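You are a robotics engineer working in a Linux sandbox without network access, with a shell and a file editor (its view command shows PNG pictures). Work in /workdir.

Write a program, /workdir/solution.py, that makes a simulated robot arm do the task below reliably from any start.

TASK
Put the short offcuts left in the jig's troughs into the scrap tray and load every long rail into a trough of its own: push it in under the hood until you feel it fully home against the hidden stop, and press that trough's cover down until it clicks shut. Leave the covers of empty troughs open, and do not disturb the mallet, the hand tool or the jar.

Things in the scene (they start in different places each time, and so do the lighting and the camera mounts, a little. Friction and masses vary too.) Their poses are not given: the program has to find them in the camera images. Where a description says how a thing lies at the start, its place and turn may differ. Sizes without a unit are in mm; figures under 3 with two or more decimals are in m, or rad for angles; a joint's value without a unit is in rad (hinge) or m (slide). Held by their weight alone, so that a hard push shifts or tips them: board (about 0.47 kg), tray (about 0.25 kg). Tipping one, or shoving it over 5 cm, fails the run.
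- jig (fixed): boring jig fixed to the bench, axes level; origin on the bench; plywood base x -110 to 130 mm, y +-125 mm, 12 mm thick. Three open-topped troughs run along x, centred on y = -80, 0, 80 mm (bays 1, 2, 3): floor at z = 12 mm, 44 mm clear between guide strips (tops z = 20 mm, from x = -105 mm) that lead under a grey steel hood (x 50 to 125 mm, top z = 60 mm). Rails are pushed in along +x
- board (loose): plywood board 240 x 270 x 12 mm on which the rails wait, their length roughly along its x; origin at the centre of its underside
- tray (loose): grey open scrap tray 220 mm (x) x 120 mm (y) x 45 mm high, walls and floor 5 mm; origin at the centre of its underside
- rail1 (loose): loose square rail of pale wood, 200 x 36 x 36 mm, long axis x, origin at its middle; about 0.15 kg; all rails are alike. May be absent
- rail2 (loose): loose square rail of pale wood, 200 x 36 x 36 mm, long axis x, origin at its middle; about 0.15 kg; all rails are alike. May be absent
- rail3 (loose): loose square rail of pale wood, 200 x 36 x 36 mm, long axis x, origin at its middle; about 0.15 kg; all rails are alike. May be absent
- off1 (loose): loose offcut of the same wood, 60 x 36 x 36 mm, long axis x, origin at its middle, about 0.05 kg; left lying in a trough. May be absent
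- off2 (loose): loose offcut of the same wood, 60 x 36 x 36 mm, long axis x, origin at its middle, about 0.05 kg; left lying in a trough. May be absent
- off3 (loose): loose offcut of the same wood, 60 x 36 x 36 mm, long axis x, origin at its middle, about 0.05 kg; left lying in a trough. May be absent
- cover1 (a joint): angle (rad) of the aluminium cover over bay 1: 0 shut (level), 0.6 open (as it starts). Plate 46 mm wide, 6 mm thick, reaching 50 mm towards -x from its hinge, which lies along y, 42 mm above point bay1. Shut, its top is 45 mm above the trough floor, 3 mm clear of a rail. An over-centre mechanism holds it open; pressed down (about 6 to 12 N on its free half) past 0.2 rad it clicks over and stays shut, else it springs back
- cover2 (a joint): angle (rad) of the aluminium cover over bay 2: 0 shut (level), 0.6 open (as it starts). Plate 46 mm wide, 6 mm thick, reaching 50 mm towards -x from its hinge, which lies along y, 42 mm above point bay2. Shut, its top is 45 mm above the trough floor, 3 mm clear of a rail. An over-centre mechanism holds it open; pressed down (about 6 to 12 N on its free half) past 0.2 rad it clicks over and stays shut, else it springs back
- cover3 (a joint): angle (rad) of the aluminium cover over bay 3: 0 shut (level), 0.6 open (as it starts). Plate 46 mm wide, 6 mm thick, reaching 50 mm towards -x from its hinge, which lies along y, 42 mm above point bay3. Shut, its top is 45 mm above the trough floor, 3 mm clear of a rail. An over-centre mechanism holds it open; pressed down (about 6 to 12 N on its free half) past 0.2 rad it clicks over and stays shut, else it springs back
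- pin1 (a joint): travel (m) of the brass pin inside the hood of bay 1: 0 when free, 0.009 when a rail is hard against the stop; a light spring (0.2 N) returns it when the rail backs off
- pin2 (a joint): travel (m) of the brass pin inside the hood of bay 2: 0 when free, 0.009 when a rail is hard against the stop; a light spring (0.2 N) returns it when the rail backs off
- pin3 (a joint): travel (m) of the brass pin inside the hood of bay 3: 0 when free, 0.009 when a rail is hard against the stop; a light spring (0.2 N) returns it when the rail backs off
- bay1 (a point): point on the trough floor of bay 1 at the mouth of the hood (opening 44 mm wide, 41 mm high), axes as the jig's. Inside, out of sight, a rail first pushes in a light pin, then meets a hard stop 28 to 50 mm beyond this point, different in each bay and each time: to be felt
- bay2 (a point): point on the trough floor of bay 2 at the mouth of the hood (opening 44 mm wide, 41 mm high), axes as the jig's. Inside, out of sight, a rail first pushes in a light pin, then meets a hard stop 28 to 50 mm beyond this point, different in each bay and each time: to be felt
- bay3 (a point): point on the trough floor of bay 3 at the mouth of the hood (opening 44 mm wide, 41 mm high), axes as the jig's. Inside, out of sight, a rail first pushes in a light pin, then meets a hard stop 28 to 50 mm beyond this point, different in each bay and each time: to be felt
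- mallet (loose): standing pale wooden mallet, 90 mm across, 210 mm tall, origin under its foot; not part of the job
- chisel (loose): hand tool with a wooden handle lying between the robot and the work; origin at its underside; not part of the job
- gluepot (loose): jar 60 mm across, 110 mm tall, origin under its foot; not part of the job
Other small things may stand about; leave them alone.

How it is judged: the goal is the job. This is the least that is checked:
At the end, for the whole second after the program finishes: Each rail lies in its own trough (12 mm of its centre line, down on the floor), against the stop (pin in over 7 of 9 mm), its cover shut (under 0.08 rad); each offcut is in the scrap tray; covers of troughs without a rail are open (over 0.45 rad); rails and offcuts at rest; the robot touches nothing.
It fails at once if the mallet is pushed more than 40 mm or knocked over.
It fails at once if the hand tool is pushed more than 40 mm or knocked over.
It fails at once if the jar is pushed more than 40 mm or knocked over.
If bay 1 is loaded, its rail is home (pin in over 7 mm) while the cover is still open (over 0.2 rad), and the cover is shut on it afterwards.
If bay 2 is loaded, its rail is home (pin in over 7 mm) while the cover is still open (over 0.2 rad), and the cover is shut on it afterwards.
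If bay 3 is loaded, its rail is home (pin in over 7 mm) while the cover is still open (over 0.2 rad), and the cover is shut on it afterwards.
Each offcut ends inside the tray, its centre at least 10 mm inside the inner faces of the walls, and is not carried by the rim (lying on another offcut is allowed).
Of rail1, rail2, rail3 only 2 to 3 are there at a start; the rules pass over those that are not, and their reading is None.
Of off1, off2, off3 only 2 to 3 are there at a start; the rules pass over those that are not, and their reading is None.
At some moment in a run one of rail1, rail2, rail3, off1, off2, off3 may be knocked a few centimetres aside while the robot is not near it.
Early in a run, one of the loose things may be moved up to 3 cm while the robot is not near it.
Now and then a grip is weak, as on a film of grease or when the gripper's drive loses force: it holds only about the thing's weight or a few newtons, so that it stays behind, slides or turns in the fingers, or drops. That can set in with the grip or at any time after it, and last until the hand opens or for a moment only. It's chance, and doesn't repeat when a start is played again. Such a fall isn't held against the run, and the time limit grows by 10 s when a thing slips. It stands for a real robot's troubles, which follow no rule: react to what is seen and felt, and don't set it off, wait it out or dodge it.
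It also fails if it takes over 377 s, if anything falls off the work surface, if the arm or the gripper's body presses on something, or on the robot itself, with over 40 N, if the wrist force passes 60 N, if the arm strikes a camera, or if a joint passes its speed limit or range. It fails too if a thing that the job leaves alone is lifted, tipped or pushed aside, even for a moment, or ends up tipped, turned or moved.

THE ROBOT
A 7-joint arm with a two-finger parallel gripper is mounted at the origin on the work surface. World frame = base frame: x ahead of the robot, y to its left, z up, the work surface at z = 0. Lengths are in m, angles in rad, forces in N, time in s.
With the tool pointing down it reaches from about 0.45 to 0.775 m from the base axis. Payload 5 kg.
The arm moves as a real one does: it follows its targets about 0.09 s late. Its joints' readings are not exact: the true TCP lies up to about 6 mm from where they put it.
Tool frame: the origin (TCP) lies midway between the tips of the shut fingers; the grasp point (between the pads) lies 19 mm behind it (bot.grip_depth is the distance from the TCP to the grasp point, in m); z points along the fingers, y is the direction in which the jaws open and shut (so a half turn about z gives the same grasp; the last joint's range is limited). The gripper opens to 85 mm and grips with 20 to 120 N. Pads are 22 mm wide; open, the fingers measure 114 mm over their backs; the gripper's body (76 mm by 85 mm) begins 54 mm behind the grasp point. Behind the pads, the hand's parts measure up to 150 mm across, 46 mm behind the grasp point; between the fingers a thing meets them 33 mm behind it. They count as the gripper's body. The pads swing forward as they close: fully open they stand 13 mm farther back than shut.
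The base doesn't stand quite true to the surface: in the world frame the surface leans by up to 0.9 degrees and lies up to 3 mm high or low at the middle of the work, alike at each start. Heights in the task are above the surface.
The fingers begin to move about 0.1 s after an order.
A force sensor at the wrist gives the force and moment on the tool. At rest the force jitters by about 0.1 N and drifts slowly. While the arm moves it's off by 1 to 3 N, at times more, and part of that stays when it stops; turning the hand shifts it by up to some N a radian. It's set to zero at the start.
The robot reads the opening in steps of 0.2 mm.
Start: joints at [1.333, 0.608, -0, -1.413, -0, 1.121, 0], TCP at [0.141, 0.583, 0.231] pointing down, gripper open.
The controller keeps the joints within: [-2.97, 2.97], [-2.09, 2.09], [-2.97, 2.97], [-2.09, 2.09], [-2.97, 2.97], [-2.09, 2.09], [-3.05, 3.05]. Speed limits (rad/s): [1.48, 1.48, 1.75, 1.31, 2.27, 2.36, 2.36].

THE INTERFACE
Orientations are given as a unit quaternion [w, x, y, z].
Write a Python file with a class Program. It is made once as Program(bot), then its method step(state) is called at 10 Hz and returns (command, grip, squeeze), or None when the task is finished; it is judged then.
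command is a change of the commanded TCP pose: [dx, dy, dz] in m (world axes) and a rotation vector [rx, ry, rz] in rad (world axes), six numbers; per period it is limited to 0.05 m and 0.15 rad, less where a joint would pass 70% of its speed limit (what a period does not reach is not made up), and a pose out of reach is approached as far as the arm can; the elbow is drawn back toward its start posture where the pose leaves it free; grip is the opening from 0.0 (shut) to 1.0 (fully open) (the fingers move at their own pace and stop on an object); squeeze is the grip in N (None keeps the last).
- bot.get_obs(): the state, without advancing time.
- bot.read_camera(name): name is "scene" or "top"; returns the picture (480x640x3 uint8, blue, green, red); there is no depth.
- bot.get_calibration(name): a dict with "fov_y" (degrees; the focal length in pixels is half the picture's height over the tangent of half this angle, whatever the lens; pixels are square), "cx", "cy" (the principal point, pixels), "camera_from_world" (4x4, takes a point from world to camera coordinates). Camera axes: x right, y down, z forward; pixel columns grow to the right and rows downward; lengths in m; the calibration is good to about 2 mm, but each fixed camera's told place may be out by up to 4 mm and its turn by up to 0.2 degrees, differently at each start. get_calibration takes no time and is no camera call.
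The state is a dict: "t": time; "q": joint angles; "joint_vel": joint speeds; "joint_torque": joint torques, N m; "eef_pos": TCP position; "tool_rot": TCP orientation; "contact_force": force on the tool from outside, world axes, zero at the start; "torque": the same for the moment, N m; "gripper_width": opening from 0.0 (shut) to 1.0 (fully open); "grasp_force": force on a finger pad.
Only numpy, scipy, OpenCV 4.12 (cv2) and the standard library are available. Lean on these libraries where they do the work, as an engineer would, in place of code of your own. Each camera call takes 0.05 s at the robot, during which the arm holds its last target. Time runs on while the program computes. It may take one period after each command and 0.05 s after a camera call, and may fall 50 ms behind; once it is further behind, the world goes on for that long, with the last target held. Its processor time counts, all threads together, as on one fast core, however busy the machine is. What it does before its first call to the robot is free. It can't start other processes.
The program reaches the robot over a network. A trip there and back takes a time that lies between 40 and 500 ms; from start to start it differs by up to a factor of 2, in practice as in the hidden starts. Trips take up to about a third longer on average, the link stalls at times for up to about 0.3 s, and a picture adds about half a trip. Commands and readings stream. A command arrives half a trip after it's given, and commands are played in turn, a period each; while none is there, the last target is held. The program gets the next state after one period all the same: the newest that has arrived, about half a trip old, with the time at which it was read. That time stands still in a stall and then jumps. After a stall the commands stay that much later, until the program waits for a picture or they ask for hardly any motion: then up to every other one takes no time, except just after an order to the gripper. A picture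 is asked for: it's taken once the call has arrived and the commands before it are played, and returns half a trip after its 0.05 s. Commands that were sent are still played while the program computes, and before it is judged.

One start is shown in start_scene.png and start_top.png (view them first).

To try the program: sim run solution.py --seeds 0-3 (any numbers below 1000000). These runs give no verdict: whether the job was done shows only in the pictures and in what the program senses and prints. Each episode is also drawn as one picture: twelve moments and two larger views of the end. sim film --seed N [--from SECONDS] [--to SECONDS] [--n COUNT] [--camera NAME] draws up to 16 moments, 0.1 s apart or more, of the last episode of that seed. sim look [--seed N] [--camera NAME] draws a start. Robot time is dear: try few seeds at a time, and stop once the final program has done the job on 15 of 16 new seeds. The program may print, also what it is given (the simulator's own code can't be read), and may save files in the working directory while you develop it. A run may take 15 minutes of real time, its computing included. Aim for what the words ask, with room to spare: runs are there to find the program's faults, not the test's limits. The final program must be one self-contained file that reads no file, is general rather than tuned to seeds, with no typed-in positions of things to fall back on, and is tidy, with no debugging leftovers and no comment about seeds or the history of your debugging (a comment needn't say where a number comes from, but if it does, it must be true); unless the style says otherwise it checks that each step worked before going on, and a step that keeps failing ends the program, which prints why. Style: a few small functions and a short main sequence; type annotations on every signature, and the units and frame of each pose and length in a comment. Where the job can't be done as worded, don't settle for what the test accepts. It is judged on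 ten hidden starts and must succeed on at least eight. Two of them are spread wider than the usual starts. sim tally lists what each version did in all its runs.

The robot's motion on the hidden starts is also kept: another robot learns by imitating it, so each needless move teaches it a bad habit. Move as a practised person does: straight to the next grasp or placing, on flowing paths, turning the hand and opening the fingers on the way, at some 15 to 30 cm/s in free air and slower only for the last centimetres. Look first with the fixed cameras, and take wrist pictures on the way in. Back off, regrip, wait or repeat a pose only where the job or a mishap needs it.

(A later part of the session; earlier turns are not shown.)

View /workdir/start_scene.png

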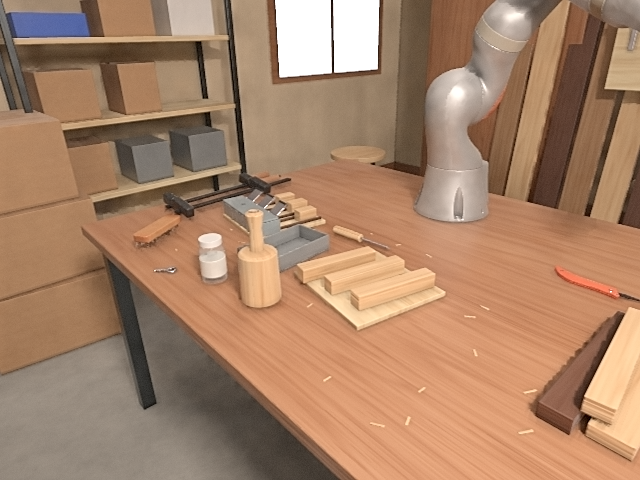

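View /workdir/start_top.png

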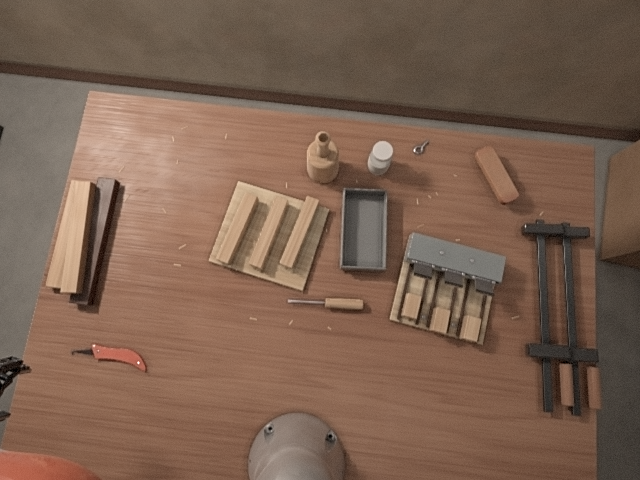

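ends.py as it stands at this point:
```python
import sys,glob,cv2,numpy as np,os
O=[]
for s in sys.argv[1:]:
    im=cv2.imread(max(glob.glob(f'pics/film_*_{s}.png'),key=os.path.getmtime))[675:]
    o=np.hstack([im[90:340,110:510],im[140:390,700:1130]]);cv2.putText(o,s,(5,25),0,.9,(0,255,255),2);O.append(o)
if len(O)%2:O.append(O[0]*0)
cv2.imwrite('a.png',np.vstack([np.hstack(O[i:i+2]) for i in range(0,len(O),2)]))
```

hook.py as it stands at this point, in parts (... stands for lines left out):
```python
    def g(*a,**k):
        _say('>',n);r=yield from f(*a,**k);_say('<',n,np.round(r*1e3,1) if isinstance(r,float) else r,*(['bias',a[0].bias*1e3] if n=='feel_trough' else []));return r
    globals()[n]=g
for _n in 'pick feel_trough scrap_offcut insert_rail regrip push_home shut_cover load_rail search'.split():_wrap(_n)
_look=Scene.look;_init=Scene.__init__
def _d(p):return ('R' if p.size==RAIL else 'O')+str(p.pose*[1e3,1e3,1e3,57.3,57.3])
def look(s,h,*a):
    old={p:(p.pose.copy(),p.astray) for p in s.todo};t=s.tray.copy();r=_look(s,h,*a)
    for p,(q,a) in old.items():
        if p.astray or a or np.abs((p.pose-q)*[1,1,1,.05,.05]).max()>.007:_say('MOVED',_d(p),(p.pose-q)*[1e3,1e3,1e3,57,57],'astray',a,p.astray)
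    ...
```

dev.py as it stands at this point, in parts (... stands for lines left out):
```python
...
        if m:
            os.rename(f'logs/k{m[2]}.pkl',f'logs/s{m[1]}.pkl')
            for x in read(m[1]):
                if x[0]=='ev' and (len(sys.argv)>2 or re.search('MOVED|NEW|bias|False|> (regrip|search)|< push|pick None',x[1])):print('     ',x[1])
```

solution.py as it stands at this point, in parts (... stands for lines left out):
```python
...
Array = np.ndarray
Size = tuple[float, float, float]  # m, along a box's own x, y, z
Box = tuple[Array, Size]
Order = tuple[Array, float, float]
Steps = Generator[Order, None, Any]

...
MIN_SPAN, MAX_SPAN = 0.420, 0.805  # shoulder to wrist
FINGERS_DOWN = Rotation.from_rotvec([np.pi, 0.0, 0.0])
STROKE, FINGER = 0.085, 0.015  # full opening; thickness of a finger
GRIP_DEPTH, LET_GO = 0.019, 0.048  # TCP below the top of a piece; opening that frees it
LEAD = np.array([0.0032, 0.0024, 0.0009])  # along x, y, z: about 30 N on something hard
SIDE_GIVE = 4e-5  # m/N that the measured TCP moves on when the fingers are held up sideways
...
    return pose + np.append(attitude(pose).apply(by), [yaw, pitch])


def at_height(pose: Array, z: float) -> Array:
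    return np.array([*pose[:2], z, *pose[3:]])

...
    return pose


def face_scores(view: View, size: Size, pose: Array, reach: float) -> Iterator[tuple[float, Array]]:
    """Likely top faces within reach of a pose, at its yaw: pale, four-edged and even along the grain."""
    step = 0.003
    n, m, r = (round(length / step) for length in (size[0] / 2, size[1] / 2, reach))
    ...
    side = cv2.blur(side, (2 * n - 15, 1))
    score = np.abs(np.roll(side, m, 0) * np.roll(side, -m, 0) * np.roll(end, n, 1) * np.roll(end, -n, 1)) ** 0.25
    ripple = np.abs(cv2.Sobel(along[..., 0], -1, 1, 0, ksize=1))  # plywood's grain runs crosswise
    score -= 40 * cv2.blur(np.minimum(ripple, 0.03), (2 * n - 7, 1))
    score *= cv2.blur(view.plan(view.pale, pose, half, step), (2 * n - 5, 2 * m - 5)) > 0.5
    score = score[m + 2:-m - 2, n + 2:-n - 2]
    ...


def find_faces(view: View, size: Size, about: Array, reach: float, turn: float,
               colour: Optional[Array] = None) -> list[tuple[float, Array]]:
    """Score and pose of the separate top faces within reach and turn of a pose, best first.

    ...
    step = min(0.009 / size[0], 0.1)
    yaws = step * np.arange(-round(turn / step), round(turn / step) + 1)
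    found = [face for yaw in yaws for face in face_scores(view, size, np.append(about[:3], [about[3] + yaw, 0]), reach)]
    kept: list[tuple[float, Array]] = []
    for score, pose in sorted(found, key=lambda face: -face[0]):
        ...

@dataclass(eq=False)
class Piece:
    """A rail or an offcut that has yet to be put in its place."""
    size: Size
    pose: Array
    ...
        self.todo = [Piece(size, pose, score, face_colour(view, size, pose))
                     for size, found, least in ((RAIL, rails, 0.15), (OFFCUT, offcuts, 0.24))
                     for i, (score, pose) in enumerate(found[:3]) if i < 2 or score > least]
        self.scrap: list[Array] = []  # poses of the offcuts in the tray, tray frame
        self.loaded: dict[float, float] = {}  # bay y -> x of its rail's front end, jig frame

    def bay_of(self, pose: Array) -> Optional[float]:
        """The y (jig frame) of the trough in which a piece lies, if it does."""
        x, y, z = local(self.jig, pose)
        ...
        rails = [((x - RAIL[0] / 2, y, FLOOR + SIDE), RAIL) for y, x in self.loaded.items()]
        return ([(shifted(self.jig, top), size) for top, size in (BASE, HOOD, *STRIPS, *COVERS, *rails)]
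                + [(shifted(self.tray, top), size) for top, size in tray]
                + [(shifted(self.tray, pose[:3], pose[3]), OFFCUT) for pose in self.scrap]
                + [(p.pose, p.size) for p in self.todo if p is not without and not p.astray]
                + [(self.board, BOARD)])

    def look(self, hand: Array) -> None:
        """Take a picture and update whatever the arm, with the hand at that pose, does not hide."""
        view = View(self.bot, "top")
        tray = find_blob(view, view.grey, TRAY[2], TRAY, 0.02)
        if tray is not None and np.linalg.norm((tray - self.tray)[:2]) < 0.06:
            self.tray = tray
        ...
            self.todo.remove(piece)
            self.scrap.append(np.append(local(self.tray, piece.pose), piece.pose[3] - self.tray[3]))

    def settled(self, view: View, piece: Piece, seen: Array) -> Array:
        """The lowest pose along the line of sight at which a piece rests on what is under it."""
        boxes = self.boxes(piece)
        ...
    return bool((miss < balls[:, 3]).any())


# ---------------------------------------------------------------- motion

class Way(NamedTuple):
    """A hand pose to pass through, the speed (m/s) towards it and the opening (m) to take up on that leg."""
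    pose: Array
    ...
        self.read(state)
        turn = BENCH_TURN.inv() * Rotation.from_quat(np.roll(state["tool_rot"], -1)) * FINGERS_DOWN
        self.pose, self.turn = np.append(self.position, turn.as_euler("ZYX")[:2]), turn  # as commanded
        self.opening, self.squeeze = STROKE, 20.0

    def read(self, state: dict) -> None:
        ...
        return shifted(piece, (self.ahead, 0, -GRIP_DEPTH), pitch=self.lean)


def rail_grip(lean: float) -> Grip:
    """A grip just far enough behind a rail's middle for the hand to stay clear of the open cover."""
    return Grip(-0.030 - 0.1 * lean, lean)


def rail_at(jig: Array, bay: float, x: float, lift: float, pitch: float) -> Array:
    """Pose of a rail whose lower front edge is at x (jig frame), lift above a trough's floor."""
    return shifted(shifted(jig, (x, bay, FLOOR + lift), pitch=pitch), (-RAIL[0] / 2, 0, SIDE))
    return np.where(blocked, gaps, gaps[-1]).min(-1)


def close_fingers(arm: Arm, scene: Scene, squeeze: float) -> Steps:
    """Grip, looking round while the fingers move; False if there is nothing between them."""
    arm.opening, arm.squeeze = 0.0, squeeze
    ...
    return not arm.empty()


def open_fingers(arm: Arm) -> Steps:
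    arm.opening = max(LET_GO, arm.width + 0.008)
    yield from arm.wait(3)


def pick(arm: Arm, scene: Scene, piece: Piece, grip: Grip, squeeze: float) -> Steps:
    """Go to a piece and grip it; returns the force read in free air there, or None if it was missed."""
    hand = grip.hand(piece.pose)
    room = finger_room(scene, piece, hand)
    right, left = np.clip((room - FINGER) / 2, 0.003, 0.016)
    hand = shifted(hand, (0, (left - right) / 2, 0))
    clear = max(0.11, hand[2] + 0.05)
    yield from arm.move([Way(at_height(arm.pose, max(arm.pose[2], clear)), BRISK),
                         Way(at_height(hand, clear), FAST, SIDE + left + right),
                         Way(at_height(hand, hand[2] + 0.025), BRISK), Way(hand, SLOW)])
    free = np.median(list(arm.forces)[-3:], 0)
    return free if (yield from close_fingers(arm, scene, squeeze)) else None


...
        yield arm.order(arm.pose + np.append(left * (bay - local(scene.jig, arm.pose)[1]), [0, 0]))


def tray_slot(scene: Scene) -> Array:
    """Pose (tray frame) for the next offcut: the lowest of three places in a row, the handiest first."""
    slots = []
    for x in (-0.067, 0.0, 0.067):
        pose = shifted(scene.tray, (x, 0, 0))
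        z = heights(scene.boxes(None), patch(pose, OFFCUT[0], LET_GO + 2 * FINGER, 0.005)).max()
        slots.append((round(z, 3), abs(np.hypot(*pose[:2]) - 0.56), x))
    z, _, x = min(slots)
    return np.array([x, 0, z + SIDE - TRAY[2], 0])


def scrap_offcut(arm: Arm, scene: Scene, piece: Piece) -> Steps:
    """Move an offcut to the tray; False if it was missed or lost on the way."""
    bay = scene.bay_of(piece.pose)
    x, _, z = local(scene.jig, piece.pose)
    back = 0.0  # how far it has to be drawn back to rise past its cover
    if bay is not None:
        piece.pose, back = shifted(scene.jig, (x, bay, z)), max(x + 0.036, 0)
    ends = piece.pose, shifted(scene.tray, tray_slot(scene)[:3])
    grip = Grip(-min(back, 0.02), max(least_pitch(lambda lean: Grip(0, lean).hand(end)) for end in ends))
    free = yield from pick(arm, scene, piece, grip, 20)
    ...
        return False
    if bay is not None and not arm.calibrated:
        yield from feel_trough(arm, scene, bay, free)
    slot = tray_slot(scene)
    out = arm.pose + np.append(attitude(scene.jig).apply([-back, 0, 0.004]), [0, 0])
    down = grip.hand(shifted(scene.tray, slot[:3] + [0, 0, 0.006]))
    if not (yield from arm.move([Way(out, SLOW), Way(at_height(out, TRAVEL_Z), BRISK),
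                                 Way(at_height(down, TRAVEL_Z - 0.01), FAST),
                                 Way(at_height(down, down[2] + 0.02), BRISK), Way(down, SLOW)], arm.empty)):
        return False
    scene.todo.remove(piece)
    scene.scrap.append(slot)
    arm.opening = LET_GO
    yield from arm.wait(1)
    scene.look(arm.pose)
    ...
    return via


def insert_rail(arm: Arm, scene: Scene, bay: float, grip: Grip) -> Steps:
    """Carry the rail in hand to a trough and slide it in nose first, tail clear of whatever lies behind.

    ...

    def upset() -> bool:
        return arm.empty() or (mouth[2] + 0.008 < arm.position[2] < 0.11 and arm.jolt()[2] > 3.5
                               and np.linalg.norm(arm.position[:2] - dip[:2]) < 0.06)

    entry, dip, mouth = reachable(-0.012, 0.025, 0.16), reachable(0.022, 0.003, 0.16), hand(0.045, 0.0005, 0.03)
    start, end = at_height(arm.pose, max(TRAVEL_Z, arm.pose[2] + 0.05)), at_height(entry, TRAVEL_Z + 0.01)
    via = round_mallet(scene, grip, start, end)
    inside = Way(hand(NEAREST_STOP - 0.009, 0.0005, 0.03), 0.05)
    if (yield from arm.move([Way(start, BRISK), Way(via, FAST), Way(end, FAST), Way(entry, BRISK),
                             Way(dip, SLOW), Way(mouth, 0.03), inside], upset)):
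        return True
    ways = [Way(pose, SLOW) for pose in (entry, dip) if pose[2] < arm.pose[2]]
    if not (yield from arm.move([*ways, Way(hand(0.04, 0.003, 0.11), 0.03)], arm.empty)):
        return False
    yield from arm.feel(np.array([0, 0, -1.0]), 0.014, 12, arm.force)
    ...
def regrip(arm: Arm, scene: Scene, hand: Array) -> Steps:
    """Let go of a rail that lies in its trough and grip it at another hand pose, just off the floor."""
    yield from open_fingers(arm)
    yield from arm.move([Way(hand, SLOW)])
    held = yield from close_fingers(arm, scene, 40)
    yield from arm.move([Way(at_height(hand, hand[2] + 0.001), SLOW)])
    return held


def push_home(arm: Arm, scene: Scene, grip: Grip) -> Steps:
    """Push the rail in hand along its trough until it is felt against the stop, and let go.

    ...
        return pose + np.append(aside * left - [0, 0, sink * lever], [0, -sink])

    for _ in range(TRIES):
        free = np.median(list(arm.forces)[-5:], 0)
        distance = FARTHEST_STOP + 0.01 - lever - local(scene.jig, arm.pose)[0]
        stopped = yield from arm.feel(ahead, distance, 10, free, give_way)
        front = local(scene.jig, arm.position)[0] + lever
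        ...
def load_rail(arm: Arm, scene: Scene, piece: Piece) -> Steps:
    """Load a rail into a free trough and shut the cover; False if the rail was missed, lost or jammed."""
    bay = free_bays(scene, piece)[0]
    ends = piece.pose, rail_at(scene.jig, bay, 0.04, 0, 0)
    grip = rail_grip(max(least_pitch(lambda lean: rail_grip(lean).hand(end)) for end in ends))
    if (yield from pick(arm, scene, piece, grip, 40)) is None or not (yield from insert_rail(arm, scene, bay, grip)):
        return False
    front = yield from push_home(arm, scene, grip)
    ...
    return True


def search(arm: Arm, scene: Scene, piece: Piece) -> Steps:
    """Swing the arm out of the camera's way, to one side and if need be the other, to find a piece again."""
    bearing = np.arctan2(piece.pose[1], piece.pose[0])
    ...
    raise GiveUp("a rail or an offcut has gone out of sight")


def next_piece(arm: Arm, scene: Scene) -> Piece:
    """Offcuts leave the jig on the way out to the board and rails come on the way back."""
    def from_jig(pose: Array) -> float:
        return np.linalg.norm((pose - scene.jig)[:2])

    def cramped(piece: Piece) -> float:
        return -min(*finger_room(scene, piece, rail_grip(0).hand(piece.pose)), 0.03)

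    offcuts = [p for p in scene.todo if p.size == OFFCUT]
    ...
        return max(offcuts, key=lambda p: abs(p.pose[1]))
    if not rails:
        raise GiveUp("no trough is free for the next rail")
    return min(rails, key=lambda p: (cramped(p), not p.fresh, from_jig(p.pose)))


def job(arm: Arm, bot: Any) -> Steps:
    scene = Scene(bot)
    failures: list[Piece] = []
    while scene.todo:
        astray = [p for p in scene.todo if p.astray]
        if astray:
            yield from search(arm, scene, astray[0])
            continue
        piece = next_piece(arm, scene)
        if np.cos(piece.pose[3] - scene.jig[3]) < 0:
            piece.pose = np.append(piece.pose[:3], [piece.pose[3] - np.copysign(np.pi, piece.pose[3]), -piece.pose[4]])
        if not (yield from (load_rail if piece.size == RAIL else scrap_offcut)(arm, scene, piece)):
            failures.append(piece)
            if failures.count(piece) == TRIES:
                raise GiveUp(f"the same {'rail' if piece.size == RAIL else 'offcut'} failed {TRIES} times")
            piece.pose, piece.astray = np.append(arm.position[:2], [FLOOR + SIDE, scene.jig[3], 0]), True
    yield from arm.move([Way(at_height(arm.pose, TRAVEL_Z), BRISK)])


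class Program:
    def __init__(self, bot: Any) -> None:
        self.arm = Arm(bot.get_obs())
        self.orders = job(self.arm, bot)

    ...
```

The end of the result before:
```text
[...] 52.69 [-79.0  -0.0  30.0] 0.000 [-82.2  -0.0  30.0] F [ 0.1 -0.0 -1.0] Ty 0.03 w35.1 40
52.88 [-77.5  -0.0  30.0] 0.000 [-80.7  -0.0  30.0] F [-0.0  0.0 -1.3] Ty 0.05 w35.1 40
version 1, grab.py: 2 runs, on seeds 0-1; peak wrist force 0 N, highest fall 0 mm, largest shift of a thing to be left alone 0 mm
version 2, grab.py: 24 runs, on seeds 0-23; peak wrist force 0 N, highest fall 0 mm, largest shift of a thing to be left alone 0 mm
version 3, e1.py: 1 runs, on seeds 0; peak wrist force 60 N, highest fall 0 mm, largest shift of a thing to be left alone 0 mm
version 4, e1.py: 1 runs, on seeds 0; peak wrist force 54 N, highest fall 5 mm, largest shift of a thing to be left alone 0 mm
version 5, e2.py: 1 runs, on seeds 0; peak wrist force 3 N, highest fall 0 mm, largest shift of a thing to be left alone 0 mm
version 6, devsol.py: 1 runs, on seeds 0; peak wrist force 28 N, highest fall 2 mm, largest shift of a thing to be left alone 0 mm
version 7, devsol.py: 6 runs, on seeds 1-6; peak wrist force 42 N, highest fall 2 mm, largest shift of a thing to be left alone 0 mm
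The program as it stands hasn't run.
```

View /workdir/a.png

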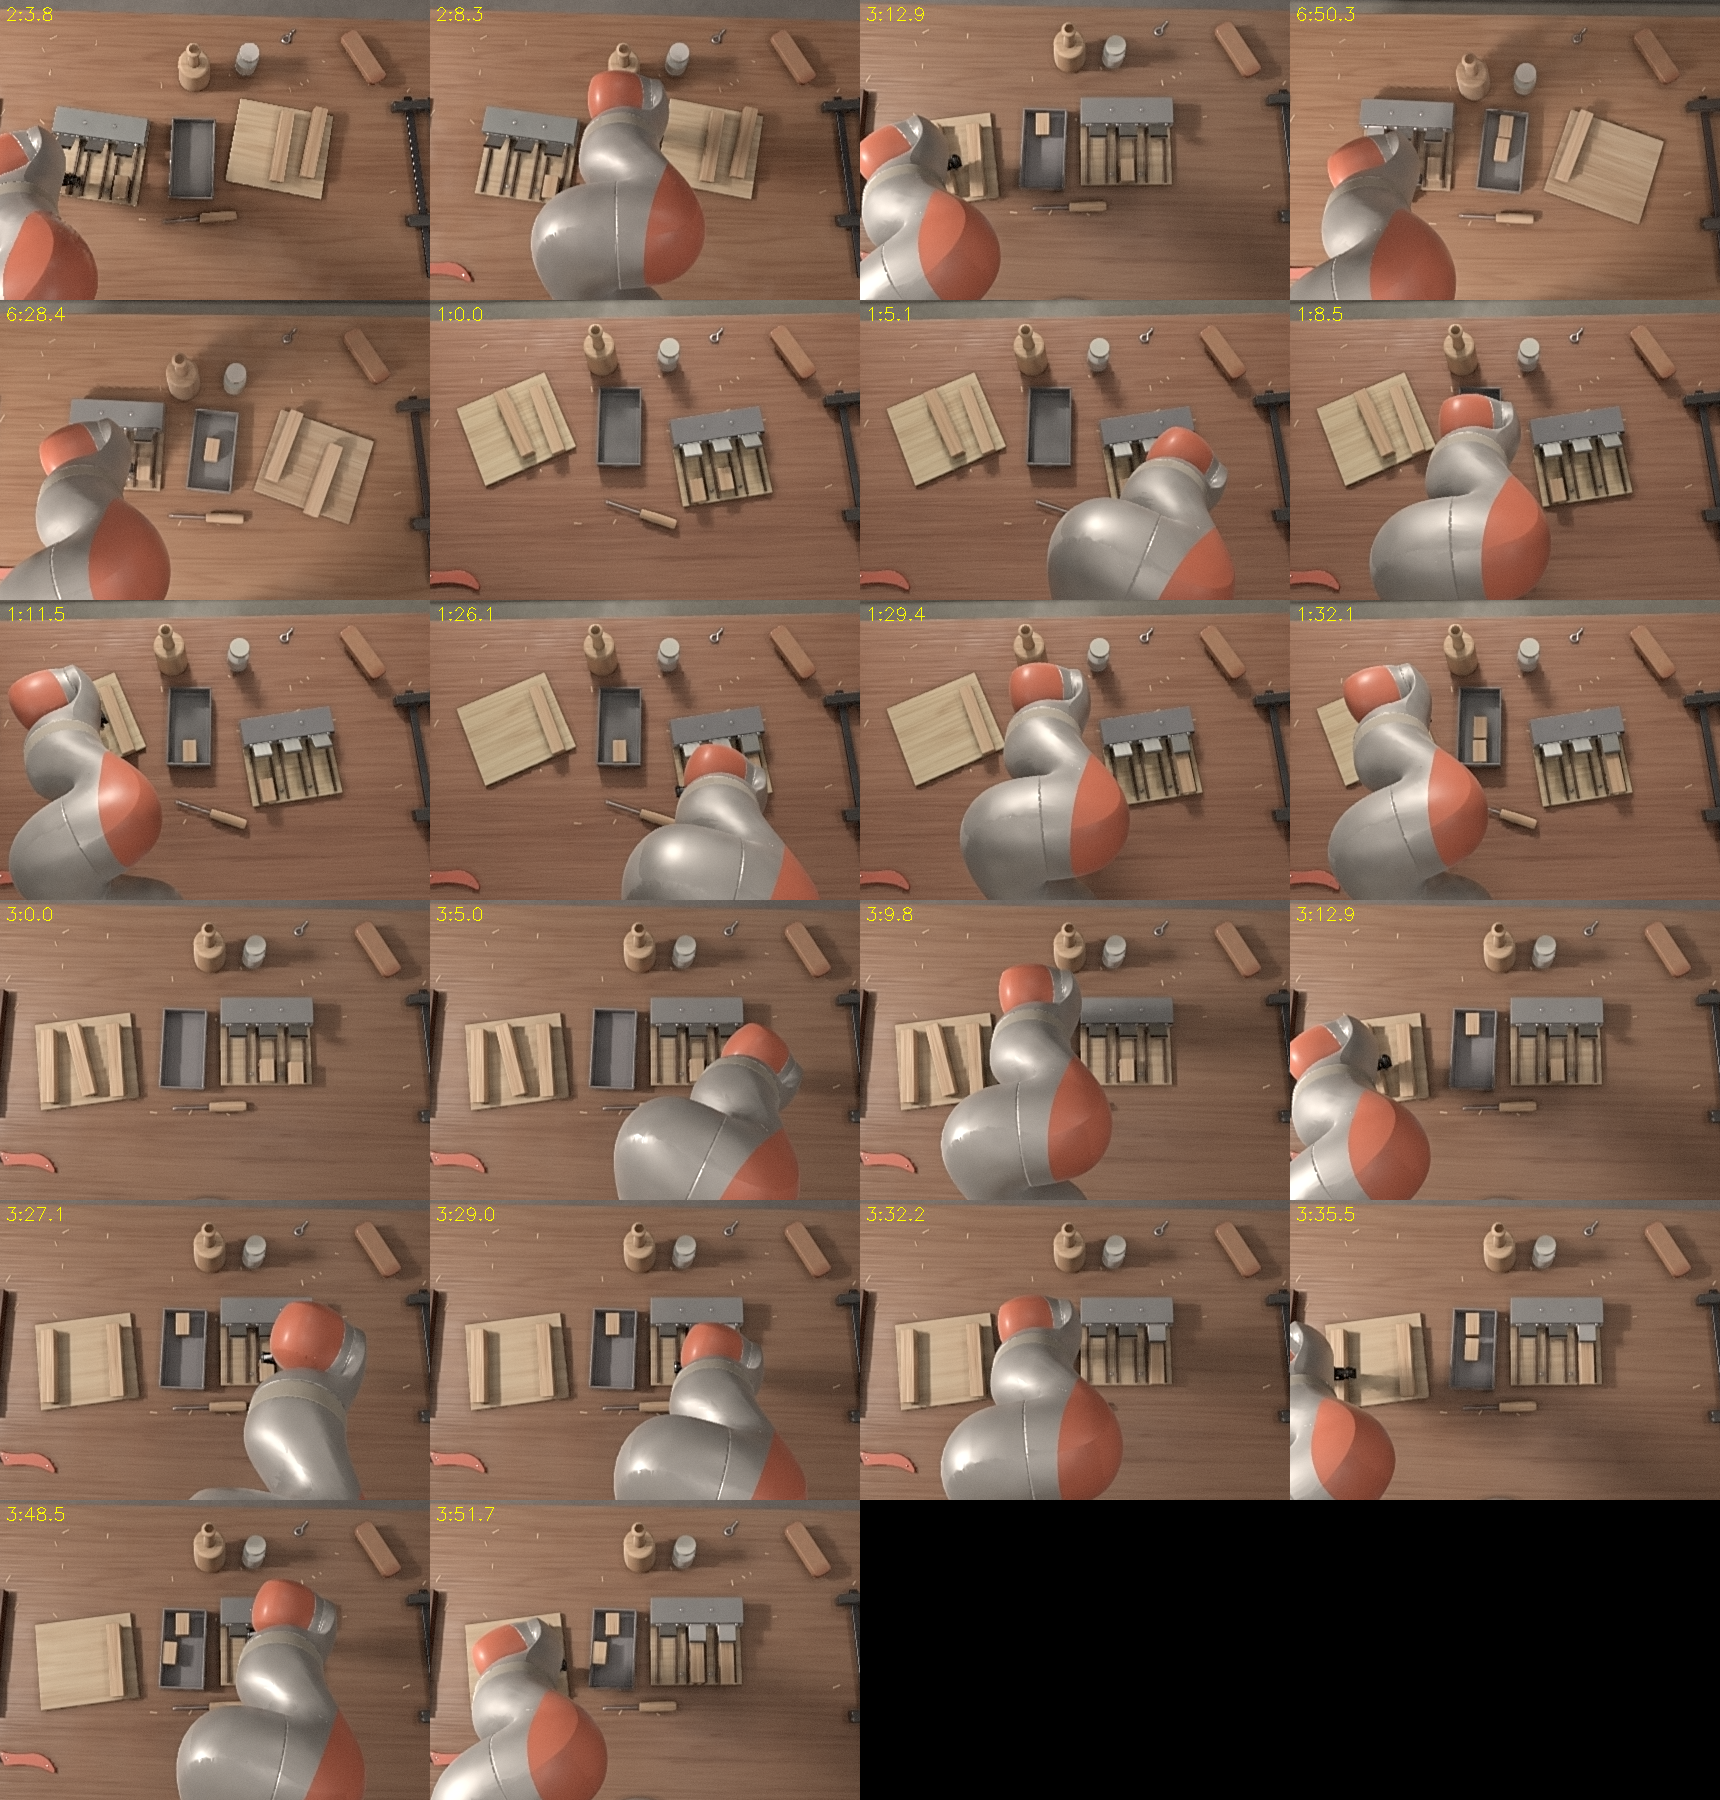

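```bash
cd /workdir; cat > ed.py <<'E'
class Ed:
    def __enter__(e):e.s=open('solution.py').read();return e
    def r(e,a,b):
        assert e.s.count(a)==1,(e.s.count(a),a);e.s=e.s.replace(a,b)
    def span(e,a,b,t):
        i=e.s.index(a);j=e.s.index(b,i);e.s=e.s[:i]+t+e.s[j:]
    def __exit__(e,t,*a):
        if t is None:open('solution.py','w').write(e.s)
E
python3 - <<'E'
from ed import Ed
with Ed() as e:
    e.r("pose: Array, reach: float) -> Iterator[tuple[float, Array]]:\n    \"\"\"Likely top faces within reach of a pose, at its yaw: pale, four-edged and even along the grain.\"\"\"",
        "pose: Array, reach: float, evenness: float = 40) -> Iterator[Face]:\n    \"\"\"Likely top faces within reach of a pose, at its yaw: pale, four-edged and even along their length.\"\"\"")
    e.r("score -= 40 *","score -= evenness *")
    e.s=e.s.replace("list[tuple[float, Array]]","list[Face]")
    e.r("Order = tuple","Face = tuple[float, Array]  # score and pose of a piece's top face\nOrder = tuple")
    e.r("that has yet to be put in its place.","and how it looks from above.")
    e.r("self.scrap: list[Array] = []  # poses of the offcuts in the tray, tray frame","self.scrap: list[Piece] = []  # the offcuts in the tray")
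    e.r("front end, jig frame\n","front end, jig frame\n        self.dislodged: set[float] = set()  # loaded bays whose rail has been knocked back\n")
    e.r("                + [(shifted(self.tray, pose[:3], pose[3]), OFFCUT) for pose in self.scrap]\n","")
    e.r("for p in self.todo if p is not without","for p in self.todo + self.scrap if p is not without")
    e.span("        tray = find_blob(view, view.grey, TRAY[2], TRAY, 0.02)","    def settled",'''        self.tray = follow(view, view.grey, hand, (self.tray, TRAY))
        self.board = follow(view, view.pale, hand, (self.board, BOARD))
        for piece in sorted(self.scrap + self.todo, key=lambda p: p.astray):
            piece.fresh = not hidden(view, hand, (piece.pose, piece.size))
            if piece.fresh:
                piece.astray = not self.track(view, piece) and piece in self.todo
                if piece.size == OFFCUT and not piece.astray:
                    (self.todo if piece in self.todo else self.scrap).remove(piece)
                    (self.scrap if self.in_tray(piece.pose) else self.todo).append(piece)
        for bay, front in self.loaded.items():
            seen = self.rail_front(view, bay)
            if seen < front - 0.018 and not hidden(view, hand, (shifted(self.jig, (-0.12, bay, SIDE)), OFFCUT)):
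                self.loaded[bay] = seen
                self.dislodged.add(bay)

    def in_tray(self, offcut: Array) -> bool:
        corners = local(self.tray, patch(offcut, *OFFCUT[:2], SIDE))
        return bool((np.abs(corners) < np.divide(TRAY, (2, 2, 1)) + 0.002).all())

    def rail_front(self, view: View, bay: float) -> float:
        """The x (jig frame) of a loaded rail's front end, from the first edge behind its cover."""
        x = np.arange(-0.08, -0.22, -0.002)
        top = place(self.jig, np.dstack(np.broadcast_arrays(x, bay + np.c_[-0.008:0.009:0.004], FLOOR + SIDE)))
        colour = view.sample(view.colour, top).mean(0)
        return x[np.argmax(np.linalg.norm(colour[4:] - colour[:-4], axis=1) > 0.08) + 4] + RAIL[0]

    def track(self, view: View, piece: Piece) -> bool:
        """Find a piece again, where it was or else farther afield; False if it does not show."""
        others = [box for box in self.boxes(piece) if box[1] in (RAIL, OFFCUT)]
        searches = [(0.18, np.pi / 2, 0.2)] if piece.astray else [(0.006, 0.05, 0.8 * piece.score), (0.08, 0.6, 0.2)]
        for reach, turn, least in searches:
            faces = [(score - 0.15 * apart(pose, piece.pose) / reach, pose)
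                     for score, pose in find_faces(view, piece.size, piece.pose, reach, turn, piece.colour)
                     if score > least and not any(overlap((pose, piece.size), box) for box in others)]
            if faces:
                pose = max(faces, key=lambda face: face[0])[1]
                if piece.astray or apart(pose, piece.pose) + abs(pose[3] - piece.pose[3]) * piece.size[0] / 4 > 0.008:
                    piece.pose = self.settled(view, piece, pose)
                return True
        # Under the arm's shadow a piece is neither even nor of its usual colour, but its outline still shows.
        return not piece.astray and any(score > 0.42 for score, _ in face_scores(view, piece.size, piece.pose, 0.003, 0))

''')
    e.r("def at_height",'''def apart(a: Array, b: Array) -> float:
    """The distance between two poses or points, seen from above."""
    return np.linalg.norm(a[:2] - b[:2])


def at_height''')
    e.r("\n\n# ---------------------------------------------------------------- motion",'''

def follow(view: View, layer: Array, hand: Array, box: Box) -> Array:
    """The new pose of the tray or the board if it is in plain view and has moved, else its old one."""
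    pose, size = box
    seen = None if hidden(view, hand, box) else find_blob(view, layer, pose[2], size, 0.15 * max(size))
    return seen if seen is not None and 0.005 < apart(seen, pose) < 0.06 else pose


# ---------------------------------------------------------------- motion''')
    e.r("np.linalg.norm(arm.position[:2] - dip[:2])","apart(arm.position, dip)")
    e.r("GRIP_DEPTH, LET_GO","PAD_SWING = 0.013  # how much higher the pads stand fully open than shut\nGRIP_DEPTH, LET_GO")
    e.span("def close_fingers","def open_fingers",'''def pads_level(hand: Array, opening: float) -> Array:
    """A grip's hand pose, lowered so that at a wider opening the pads stand at their gripping height."""
    return shifted(hand, (0, 0, -PAD_SWING * (opening ** 2 - SIDE ** 2) / STROKE ** 2))


def close_fingers(arm: Arm, scene: Scene, hand: Array) -> Steps:
    """Grip at a hand pose without pressing the piece down, and look round meanwhile; False if nothing is held."""
    arm.squeeze = 20.0
    for opening in np.linspace(arm.opening, SIDE, 4)[1:]:
        arm.opening = opening + 0.003
        yield arm.order(pads_level(hand, opening))
    arm.opening = 0.0
    yield from arm.wait(1)
    scene.look(arm.pose)
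    yield from arm.wait(10, lambda: arm.pad_force > 10 or arm.empty())
    return not arm.empty()


''')
    e.r("grip: Grip, squeeze: float) -> Steps","grip: Grip) -> Steps")
    e.r("Way(hand, SLOW)])\n    free","Way(pads_level(hand, opening), SLOW)])\n    free")
    e.r("FAST, SIDE + left + right)","FAST, opening)")
    e.r("    clear = max(0.11, hand[2] + 0.05)","    clear, opening = max(0.11, hand[2] + 0.05), SIDE + left + right")
    e.r("close_fingers(arm, scene, squeeze)","close_fingers(arm, scene, hand)")
    e.r("grip, 20)","grip)");e.r("grip, 40)) is","grip)) is")
    e.span("def tray_slot","def scrap_offcut",'''def tray_slot(scene: Scene) -> Array:
    """Pose for the next offcut: in a row on the tray's floor, else wherever there is room, else on another."""
    boxes = scene.boxes(None)
    row = sorted((-0.067, 0.067), key=lambda x: abs(np.hypot(*place(scene.tray, (x, 0, 0))[:2]) - WORK_AREA[0]))
    for y, x in product((0, -0.012, 0.012), (0, *row, *np.linspace(-0.06, 0.06, 11))):
        pose = shifted(scene.tray, (x, y, TRAY_WALL + SIDE - TRAY[2]))
        room = (OFFCUT[0] + 0.008, SIDE + 0.010), (0.032, LET_GO + 0.026)  # for the offcut; for the fingers
        if all(heights(boxes, patch(pose, *size, 0.004)).max() < 2 * TRAY_WALL for size in room):
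            return pose
    x, y, _ = min((local(scene.tray, piece.pose) for piece in scene.scrap), key=np.linalg.norm, default=np.zeros(3))
    pose = shifted(scene.tray, (np.clip(x, -0.06, 0.06), np.clip(y, -0.025, 0.025), 0))
    return at_height(pose, heights(boxes, patch(pose, *OFFCUT[:2], 0.004)).max() + SIDE)


''')
    e.r("shifted(scene.tray, tray_slot(scene)[:3])","tray_slot(scene)")
    e.r("shifted(scene.tray, slot[:3] + [0, 0, 0.006])","shifted(slot, (0, 0, 0.007))")
    e.r("    scene.scrap.append(slot)\n    arm.opening = LET_GO","    scene.scrap.append(piece)\n    piece.pose, arm.opening = slot, LET_GO")
    e.r("    via = round_mallet(scene, grip, start, end)\n","    via, arm.squeeze = round_mallet(scene, grip, start, end), RAIL_SQUEEZE\n")
    e.r("TRIES = 4","LIGHT_SQUEEZE, RAIL_SQUEEZE = 20.0, 40.0\nTRIES = 4");e.r("arm.squeeze = 20.0","arm.squeeze = LIGHT_SQUEEZE");e.r("STROKE, 20.0","STROKE, LIGHT_SQUEEZE")
    e.span("    if not (yield from arm.move([*ways, Way(hand(0.04","def push_home",'''    return ((yield from arm.move([*ways, Way(hand(0.04, 0.003, 0.07), 0.03)], arm.empty))
            and (yield from regrip(arm, scene, hand(0.04, 0, 0)))
            and (yield from arm.move([Way(hand(0.042, 0.001, 0.005), 0.02), Way(hand(0.06, 0.001, 0.005), 0.03)])))


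def regrip(arm: Arm, scene: Scene, hand: Array) -> Steps:
    """Let go of a rail that lies in its trough and grip it at another hand pose; False if it is not there."""
    yield from open_fingers(arm)
    yield from arm.move([Way(pads_level(hand, arm.opening), SLOW)])
    return (yield from close_fingers(arm, scene, hand))


''')
    e.r("        free = np.median(list(arm.forces)[-5:], 0)\n","        free, arm.squeeze = np.median(list(arm.forces)[-5:], 0), RAIL_SQUEEZE\n")
    e.span("    ends = piece.pose, rail_at","    if (yield from pick","    grip = rail_grip(piece.pose, rail_at(scene.jig, bay, 0.04, 0, 0))\n")
    e.span("def rail_grip","def rail_at",'''def rail_grip(*poses: Array) -> Grip:
    """A grip that reaches a rail at these poses, far enough behind its middle to stay clear of the open cover."""
    def leaning(lean: float) -> Grip:
        return Grip(-0.030 - 0.1 * lean, lean)

    return leaning(max(least_pitch(lambda lean: leaning(lean).hand(pose)) for pose in poses))


''')
    e.r("rail_grip(0).hand","rail_grip(piece.pose).hand")
    e.span("def search","def next_piece",'''def reseat_rail(arm: Arm, scene: Scene, bay: float) -> Steps:
    """Push a loaded rail that has been knocked back home again."""
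    piece = Piece(RAIL, rail_at(scene.jig, bay, scene.loaded.pop(bay), 0, 0), 0, np.zeros(3))
    grip = rail_grip(piece.pose)
    missed = (yield from pick(arm, scene, piece, grip)) is None
    front = None if missed else (yield from push_home(arm, scene, grip))
    if front is None:
        raise GiveUp("a rail that was knocked back does not go home again")
    scene.loaded[bay] = front


def look_past_arm(arm: Arm, scene: Scene, pose: Array, swing: float) -> Steps:
    """Swing the arm away from a pose by an angle, across the bench if positive, and look."""
    bearing = np.arctan2(pose[1], pose[0]) - swing * np.copysign(1, pose[1])
    aside = np.array([0.5 * np.cos(bearing), 0.5 * np.sin(bearing), TRAVEL_Z + 0.02, scene.jig[3], 0])
    yield from arm.move([Way(at_height(arm.pose, max(arm.pose[2], TRAVEL_Z)), BRISK), Way(aside, FAST)])
    scene.look(arm.pose)


def search(arm: Arm, scene: Scene, piece: Piece) -> Steps:
    """Find a piece again: from where the arm stands, else with the arm to one side of it, else to the other."""
    scene.look(arm.pose)
    for swing in (0.85, -0.85):
        if piece.astray:
            yield from look_past_arm(arm, scene, piece.pose, swing)
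    if piece.astray:
        raise GiveUp("a rail or an offcut has gone out of sight")


''')
    e.span("    def from_jig","    def cramped","")
    e.r("from_jig(p.pose)","apart(p.pose, scene.jig)")
    e.span("def job","class Program",'''def job(arm: Arm, bot: Any) -> Steps:
    scene = Scene(bot)
    attempts: list[Piece] = []
    while scene.todo or scene.dislodged:
        astray = [piece for piece in scene.todo if piece.astray]
        if astray:
            yield from search(arm, scene, astray[0])
        elif scene.dislodged:
            yield from reseat_rail(arm, scene, scene.dislodged.pop())
        else:
            piece = next_piece(arm, scene)
            if attempts.count(piece) == TRIES:
                raise GiveUp(f"the same {'rail' if piece.size == RAIL else 'offcut'} failed {TRIES} times")
            attempts.append(piece)
            if not (yield from (load_rail if piece.size == RAIL else scrap_offcut)(arm, scene, piece)):
                piece.pose, piece.astray = np.append(arm.position[:2], [FLOOR + SIDE, scene.jig[3], 0]), True
        if not scene.todo and not scene.dislodged:
            yield from look_past_arm(arm, scene, scene.jig, 0.65)
    print(f"Done: {len(scene.scrap)} offcuts in the tray, {len(scene.loaded)} rails home under shut covers.")


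''')
E
sed -i 's/for p in s.todo};t=/for p in s.todo+s.scrap};t=/; s/load_rail search/load_rail search reseat_rail/' hook.py; sed -i 's/(regrip|search)/(regrip|search|reseat)/' dev.py
python3 dev.py 2-3; python3 dev.py 7-14; python3 ends.py 2 3 7 8 9 10 11 12 13 14
```

View /workdir/a.png

```text

seed 2: ran (52.01 s, 0.23 s of it while the program computed)
  peaks : {'wrist_N': 29.88, 'joint_speed': 0.6}
    Done: 2 offcuts in the tray, 2 rails home under shut covers.
      5.4 < feel_trough None bias [-0.3 -2.1  0. ]
      22.9 < push_home 96.4
      45.2 < push_home 93.7
seed 3: ran (67.23 s, 0.23 s of it while the program computed)
  peaks : {'wrist_N': 26.54, 'joint_speed': 0.55}
    Done: 2 offcuts in the tray, 3 rails home under shut covers.
seed 2 drawn, picture: /workdir/pics/film_38_2.png
seed 3 drawn, picture: /workdir/pics/film_38_3.png
2 run
      7.3 < feel_trough None bias [-0.1  1.8  0. ]
      23.3 < push_home 87.4
      35.6 MOVED O[578.1 115.6  41.    5.7   0. ] [-6.4 35.6  0.   5.7  0. ] astray False False
      45.6 < push_home 91.9
      60.8 < push_home 91.5

seed 7: ran (76.72 s, 0.27 s of it while the program computed)
  peaks : {'wrist_N': 26.28, 'joint_speed': 0.56}
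    Done: 3 offcuts in the tray, 3 rails home under shut covers.
      8.1 < feel_trough None bias [0.1 1.2 0. ]
      11.1 MOVED O[ 486.9 -182.5   48.   -21.3    0. ] [ -0.6   6.7   0.  -17.1   0. ] astray False False
      23.9 < push_home 85.7
      32.4 MOVED R[448.4 413.8  48.   30.9   0. ] [-50.4 -26.7   0.    5.1   0. ] astray False False
      36.1 MOVED O[ 486.8 -179.5   48.     1.6    0. ] [-0.1  3.   0.  22.8  0. ] astray False False
      47.4 < push_home 97.7
      70.2 < push_home 95.2
seed 8: ran (65.88 s, 0.21 s of it while the program computed)
  peaks : {'wrist_N': 36.25, 'joint_speed': 0.56}
    Done: 2 offcuts in the tray, 3 rails home under shut covers.
      6.6 < feel_trough None bias [-0.2  2.2  0. ]
      23.3 < push_home 93.0
      35.1 MOVED O[547.3 147.8  41.    8.4   0. ] [ 3.1 36.6  0.  11.4  0. ] astray False False
      43.6 < push_home 86.1
      46.6 MOVED O[549.2 144.   41.  -20.2   0. ] [  1.9  -3.7   0.  -28.5   0. ] astray False False
      59.2 < push_home 79.2
seed 9: ran (80.65 s, 0.47 s of it while the program computed)
  peaks : {'wrist_N': 29.28, 'joint_speed': 0.56}
    Done: 2 offcuts in the tray, 3 rails home under shut covers.
      5.7 MOVED tray [-5.7 -4.2  0.   3.4  0. ]
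      7.2 < feel_trough None bias [ 0.  -0.2  0. ]
      23.3 < push_home 93.4
      35.4 MOVED tray [ 6.1  4.   0.  -4.2  0. ]
      36.4 < insert_rail False
      36.4 < load_rail False
      36.4 > search
      36.4 MOVED R[570.7 359.5  48.    4.9   0. ] [0. 0. 0. 0. 0.] astray True True
      39.1 MOVED R[597.7 372.8  48.   20.4   0. ] [27.1 13.3  0.  15.4  0. ] astray True False
      50.9 < push_home 90.0
      54.0 MOVED O[440.   31.4  41.   21.6   0. ] [-11.6   5.1  -0.   22.8   0. ] astray False False
      54.0 MOVED O[496.8  55.6  65.5  15.8 -23.8] [-21.8  30.9  24.5  17.1 -23.6] astray False False
      54.0 MOVED tray [-5.6 -6.7  0.  -1.5  0. ]
      57.5 < pick None
      57.5 < scrap_offcut False
      57.5 > search
      57.5 MOVED O[507.   52.2  48.    4.9   0. ] [0. 0. 0. 0. 0.] astray True True
      60.3 MOVED O[501.1  30.3  41.    4.9   0. ] [ -5.9 -21.9  -7.    0.    0. ] astray True False
      60.3 MOVED O[442.6  10.4  41.   -1.4   0. ] [  2.6 -21.    0.  -22.8   0. ] astray False False
      60.3 MOVED tray [  3.2 -18.2   0.   -6.1   0. ]
      64.8 MOVED tray [ 5.3  1.5  0.  -2.3  0. ]
      74.2 < push_home 90.2
seed 10: ran (102.37 s, 0.39 s of it while the program computed)
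  peaks : {'wrist_N': 43.41, 'joint_speed': 0.59}
    Done: 3 offcuts in the tray, 3 rails home under shut covers.
      5.8 < feel_trough None bias [0. 0. 0.]
      13.9 < insert_rail False
      13.9 < load_rail False
      13.9 > search
      13.9 MOVED R[ 462.  -232.1   48.    -6.7    0. ] [0. 0. 0. 0. 0.] astray True True
      16.3 MOVED R[ 494.9 -228.5   48.     1.     0. ] [32.9  3.6  0.   7.7  0. ] astray True False
      25.3 > regrip
      26.6 MOVED R[ 494.9 -228.5   48.     1.     0. ] [0. 0. 0. 0. 0.] astray False True
      36.2 < push_home 106.1
      44.5 > reseat_rail
      56.1 < push_home 95.7
      70.0 < push_home 90.6
      88.6 > regrip
      89.9 MOVED R[ 478.8 -403.9   48.     7.7    0. ] [0. 0. 0. 0. 0.] astray False True
      95.9 < push_home 91.6
seed 11: ran (64.47 s, 0.13 s of it while the program computed)
  peaks : {'wrist_N': 30.6, 'joint_speed': 0.61}
    Done: 2 offcuts in the tray, 3 rails home under shut covers.
      5.7 < feel_trough None bias [0.1 0.4 0. ]
      20.1 < push_home 84.2
      32.0 MOVED O[565.4 125.4  41.   -9.3   0. ] [  8.1  11.    0.  -11.4   0. ] astray False False
      42.0 < push_home 94.3
      58.0 < push_home 83.3
seed 12: ran (76.83 s, 0.42 s of it while the program computed)
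  peaks : {'wrist_N': 26.92, 'joint_speed': 0.59}
    Done: 3 offcuts in the tray, 3 rails home under shut covers.
      6.4 MOVED O[ 354.8 -321.9   48.     6.1    0. ] [ 6.   0.6  0.  11.4  0. ] astray False False
      7.7 < feel_trough None bias [-0.3 -3.3  0. ]
      23.6 < push_home 83.6
      28.8 MOVED R[574.9 385.8  48.   12.9   0. ] [75.1  8.   0.   0.   0. ] astray False False
      28.8 MOVED O[ 378.  -244.9   48.   -22.6    0. ] [  3.9   1.6   0.  -17.1   0. ] astray False False
      48.3 < push_home 96.6
      70.3 < push_home 83.7
seed 13: ran (61.71 s, 0.78 s of it while the program computed)
  peaks : {'wrist_N': 29.7, 'joint_speed': 0.59}
    Stopped: the same rail failed 4 times.
      7.3 < feel_trough None bias [-0.1 -1.3  0. ]
      22.2 < push_home 79.9
      27.8 MOVED R[646.8 180.3  48.   72.2   0. ] [-22.1 -59.1   0.   12.8   0. ] astray False False
      27.8 MOVED tray [-5.6 -0.7  0.   0.2  0. ]
      35.0 < pick None
      35.0 < load_rail False
      35.0 > search
      35.0 MOVED R[637.6 151.8  48.   -3.5   0. ] [0. 0. 0. 0. 0.] astray True True
      38.0 MOVED R[644.4 181.2  48.   71.2   0. ] [ 6.8 29.4  0.  74.4  0. ] astray True False
      38.0 MOVED O[424.7 -34.1  75.5 -10.1 -41.4] [ 28.7  -1.9  34.5  -5.7 -41.1] astray False False
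      38.0 MOVED O[486.1 -39.9  41.  -10.3   0. ] [17.8 -3.2  0.  -5.7  0. ] astray False False
      42.0 MOVED O[484.6 -46.4  41.   12.6   0. ] [-1.5 -6.5  0.  22.8  0. ] astray False False
      42.4 < pick None
      42.4 < load_rail False
      42.4 > search
      42.4 MOVED R[634.7 152.8  48.   -3.5   0. ] [0. 0. 0. 0. 0.] astray True True
      42.4 MOVED O[483.7 -37.5  41.    6.9   0. ] [-1.   8.9  0.  -5.7  0. ] astray False False
      45.4 MOVED R[638.7 183.9  48.   66.1   0. ] [ 3.9 31.1  0.  69.3  0. ] astray True False
      49.6 < pick None
      49.6 < load_rail False
      49.6 > search
      49.6 MOVED R[626.5 156.4  48.   -3.5   0. ] [0. 0. 0. 0. 0.] astray True True
      52.6 MOVED R[638.7 183.9  48.   66.1   0. ] [12.2 27.4  0.  69.3  0. ] astray True False
      57.0 < pick None
      57.0 < load_rail False
      57.0 > search
      57.0 MOVED R[626.5 156.5  48.   -3.5   0. ] [0. 0. 0. 0. 0.] astray True True
      60.0 MOVED R[470.9 252.8  48.   68.6   0. ] [-155.6   96.3    0.    71.8    0. ] astray True False
seed 14: ran (78.4 s, 0.49 s of it while the program computed)
  peaks : {'wrist_N': 29.93, 'joint_speed': 0.61}
    Done: 3 offcuts in the tray, 3 rails home under shut covers.
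seed 7 drawn, picture: /workdir/pics/film_46_7.png
seed 8 drawn, picture: /workdir/pics/film_46_8.png
seed 9 drawn, picture: /workdir/pics/film_46_9.png
seed 10 drawn, picture: /workdir/pics/film_46_10.png
seed 11 drawn, picture: /workdir/pics/film_46_11.png
seed 12 drawn, picture: /workdir/pics/film_46_12.png
seed 13 drawn, picture: /workdir/pics/film_46_13.png
seed 14 drawn, picture: /workdir/pics/film_46_14.png
8 run
      7.3 < feel_trough None bias [ 0.5 -4.3  0. ]
      24.4 < push_home 89.5
      42.4 > regrip
      43.7 MOVED R[658.8 161.5  48.  -20.6   0. ] [0. 0. 0. 0. 0.] astray False True
      50.8 < push_home 94.0
      56.0 MOVED O[577.5 -95.1  41.  -15.8   0. ] [ -7.3  17.6   0.  -17.1   0. ] astray False False
      71.8 < push_home 78.1
```

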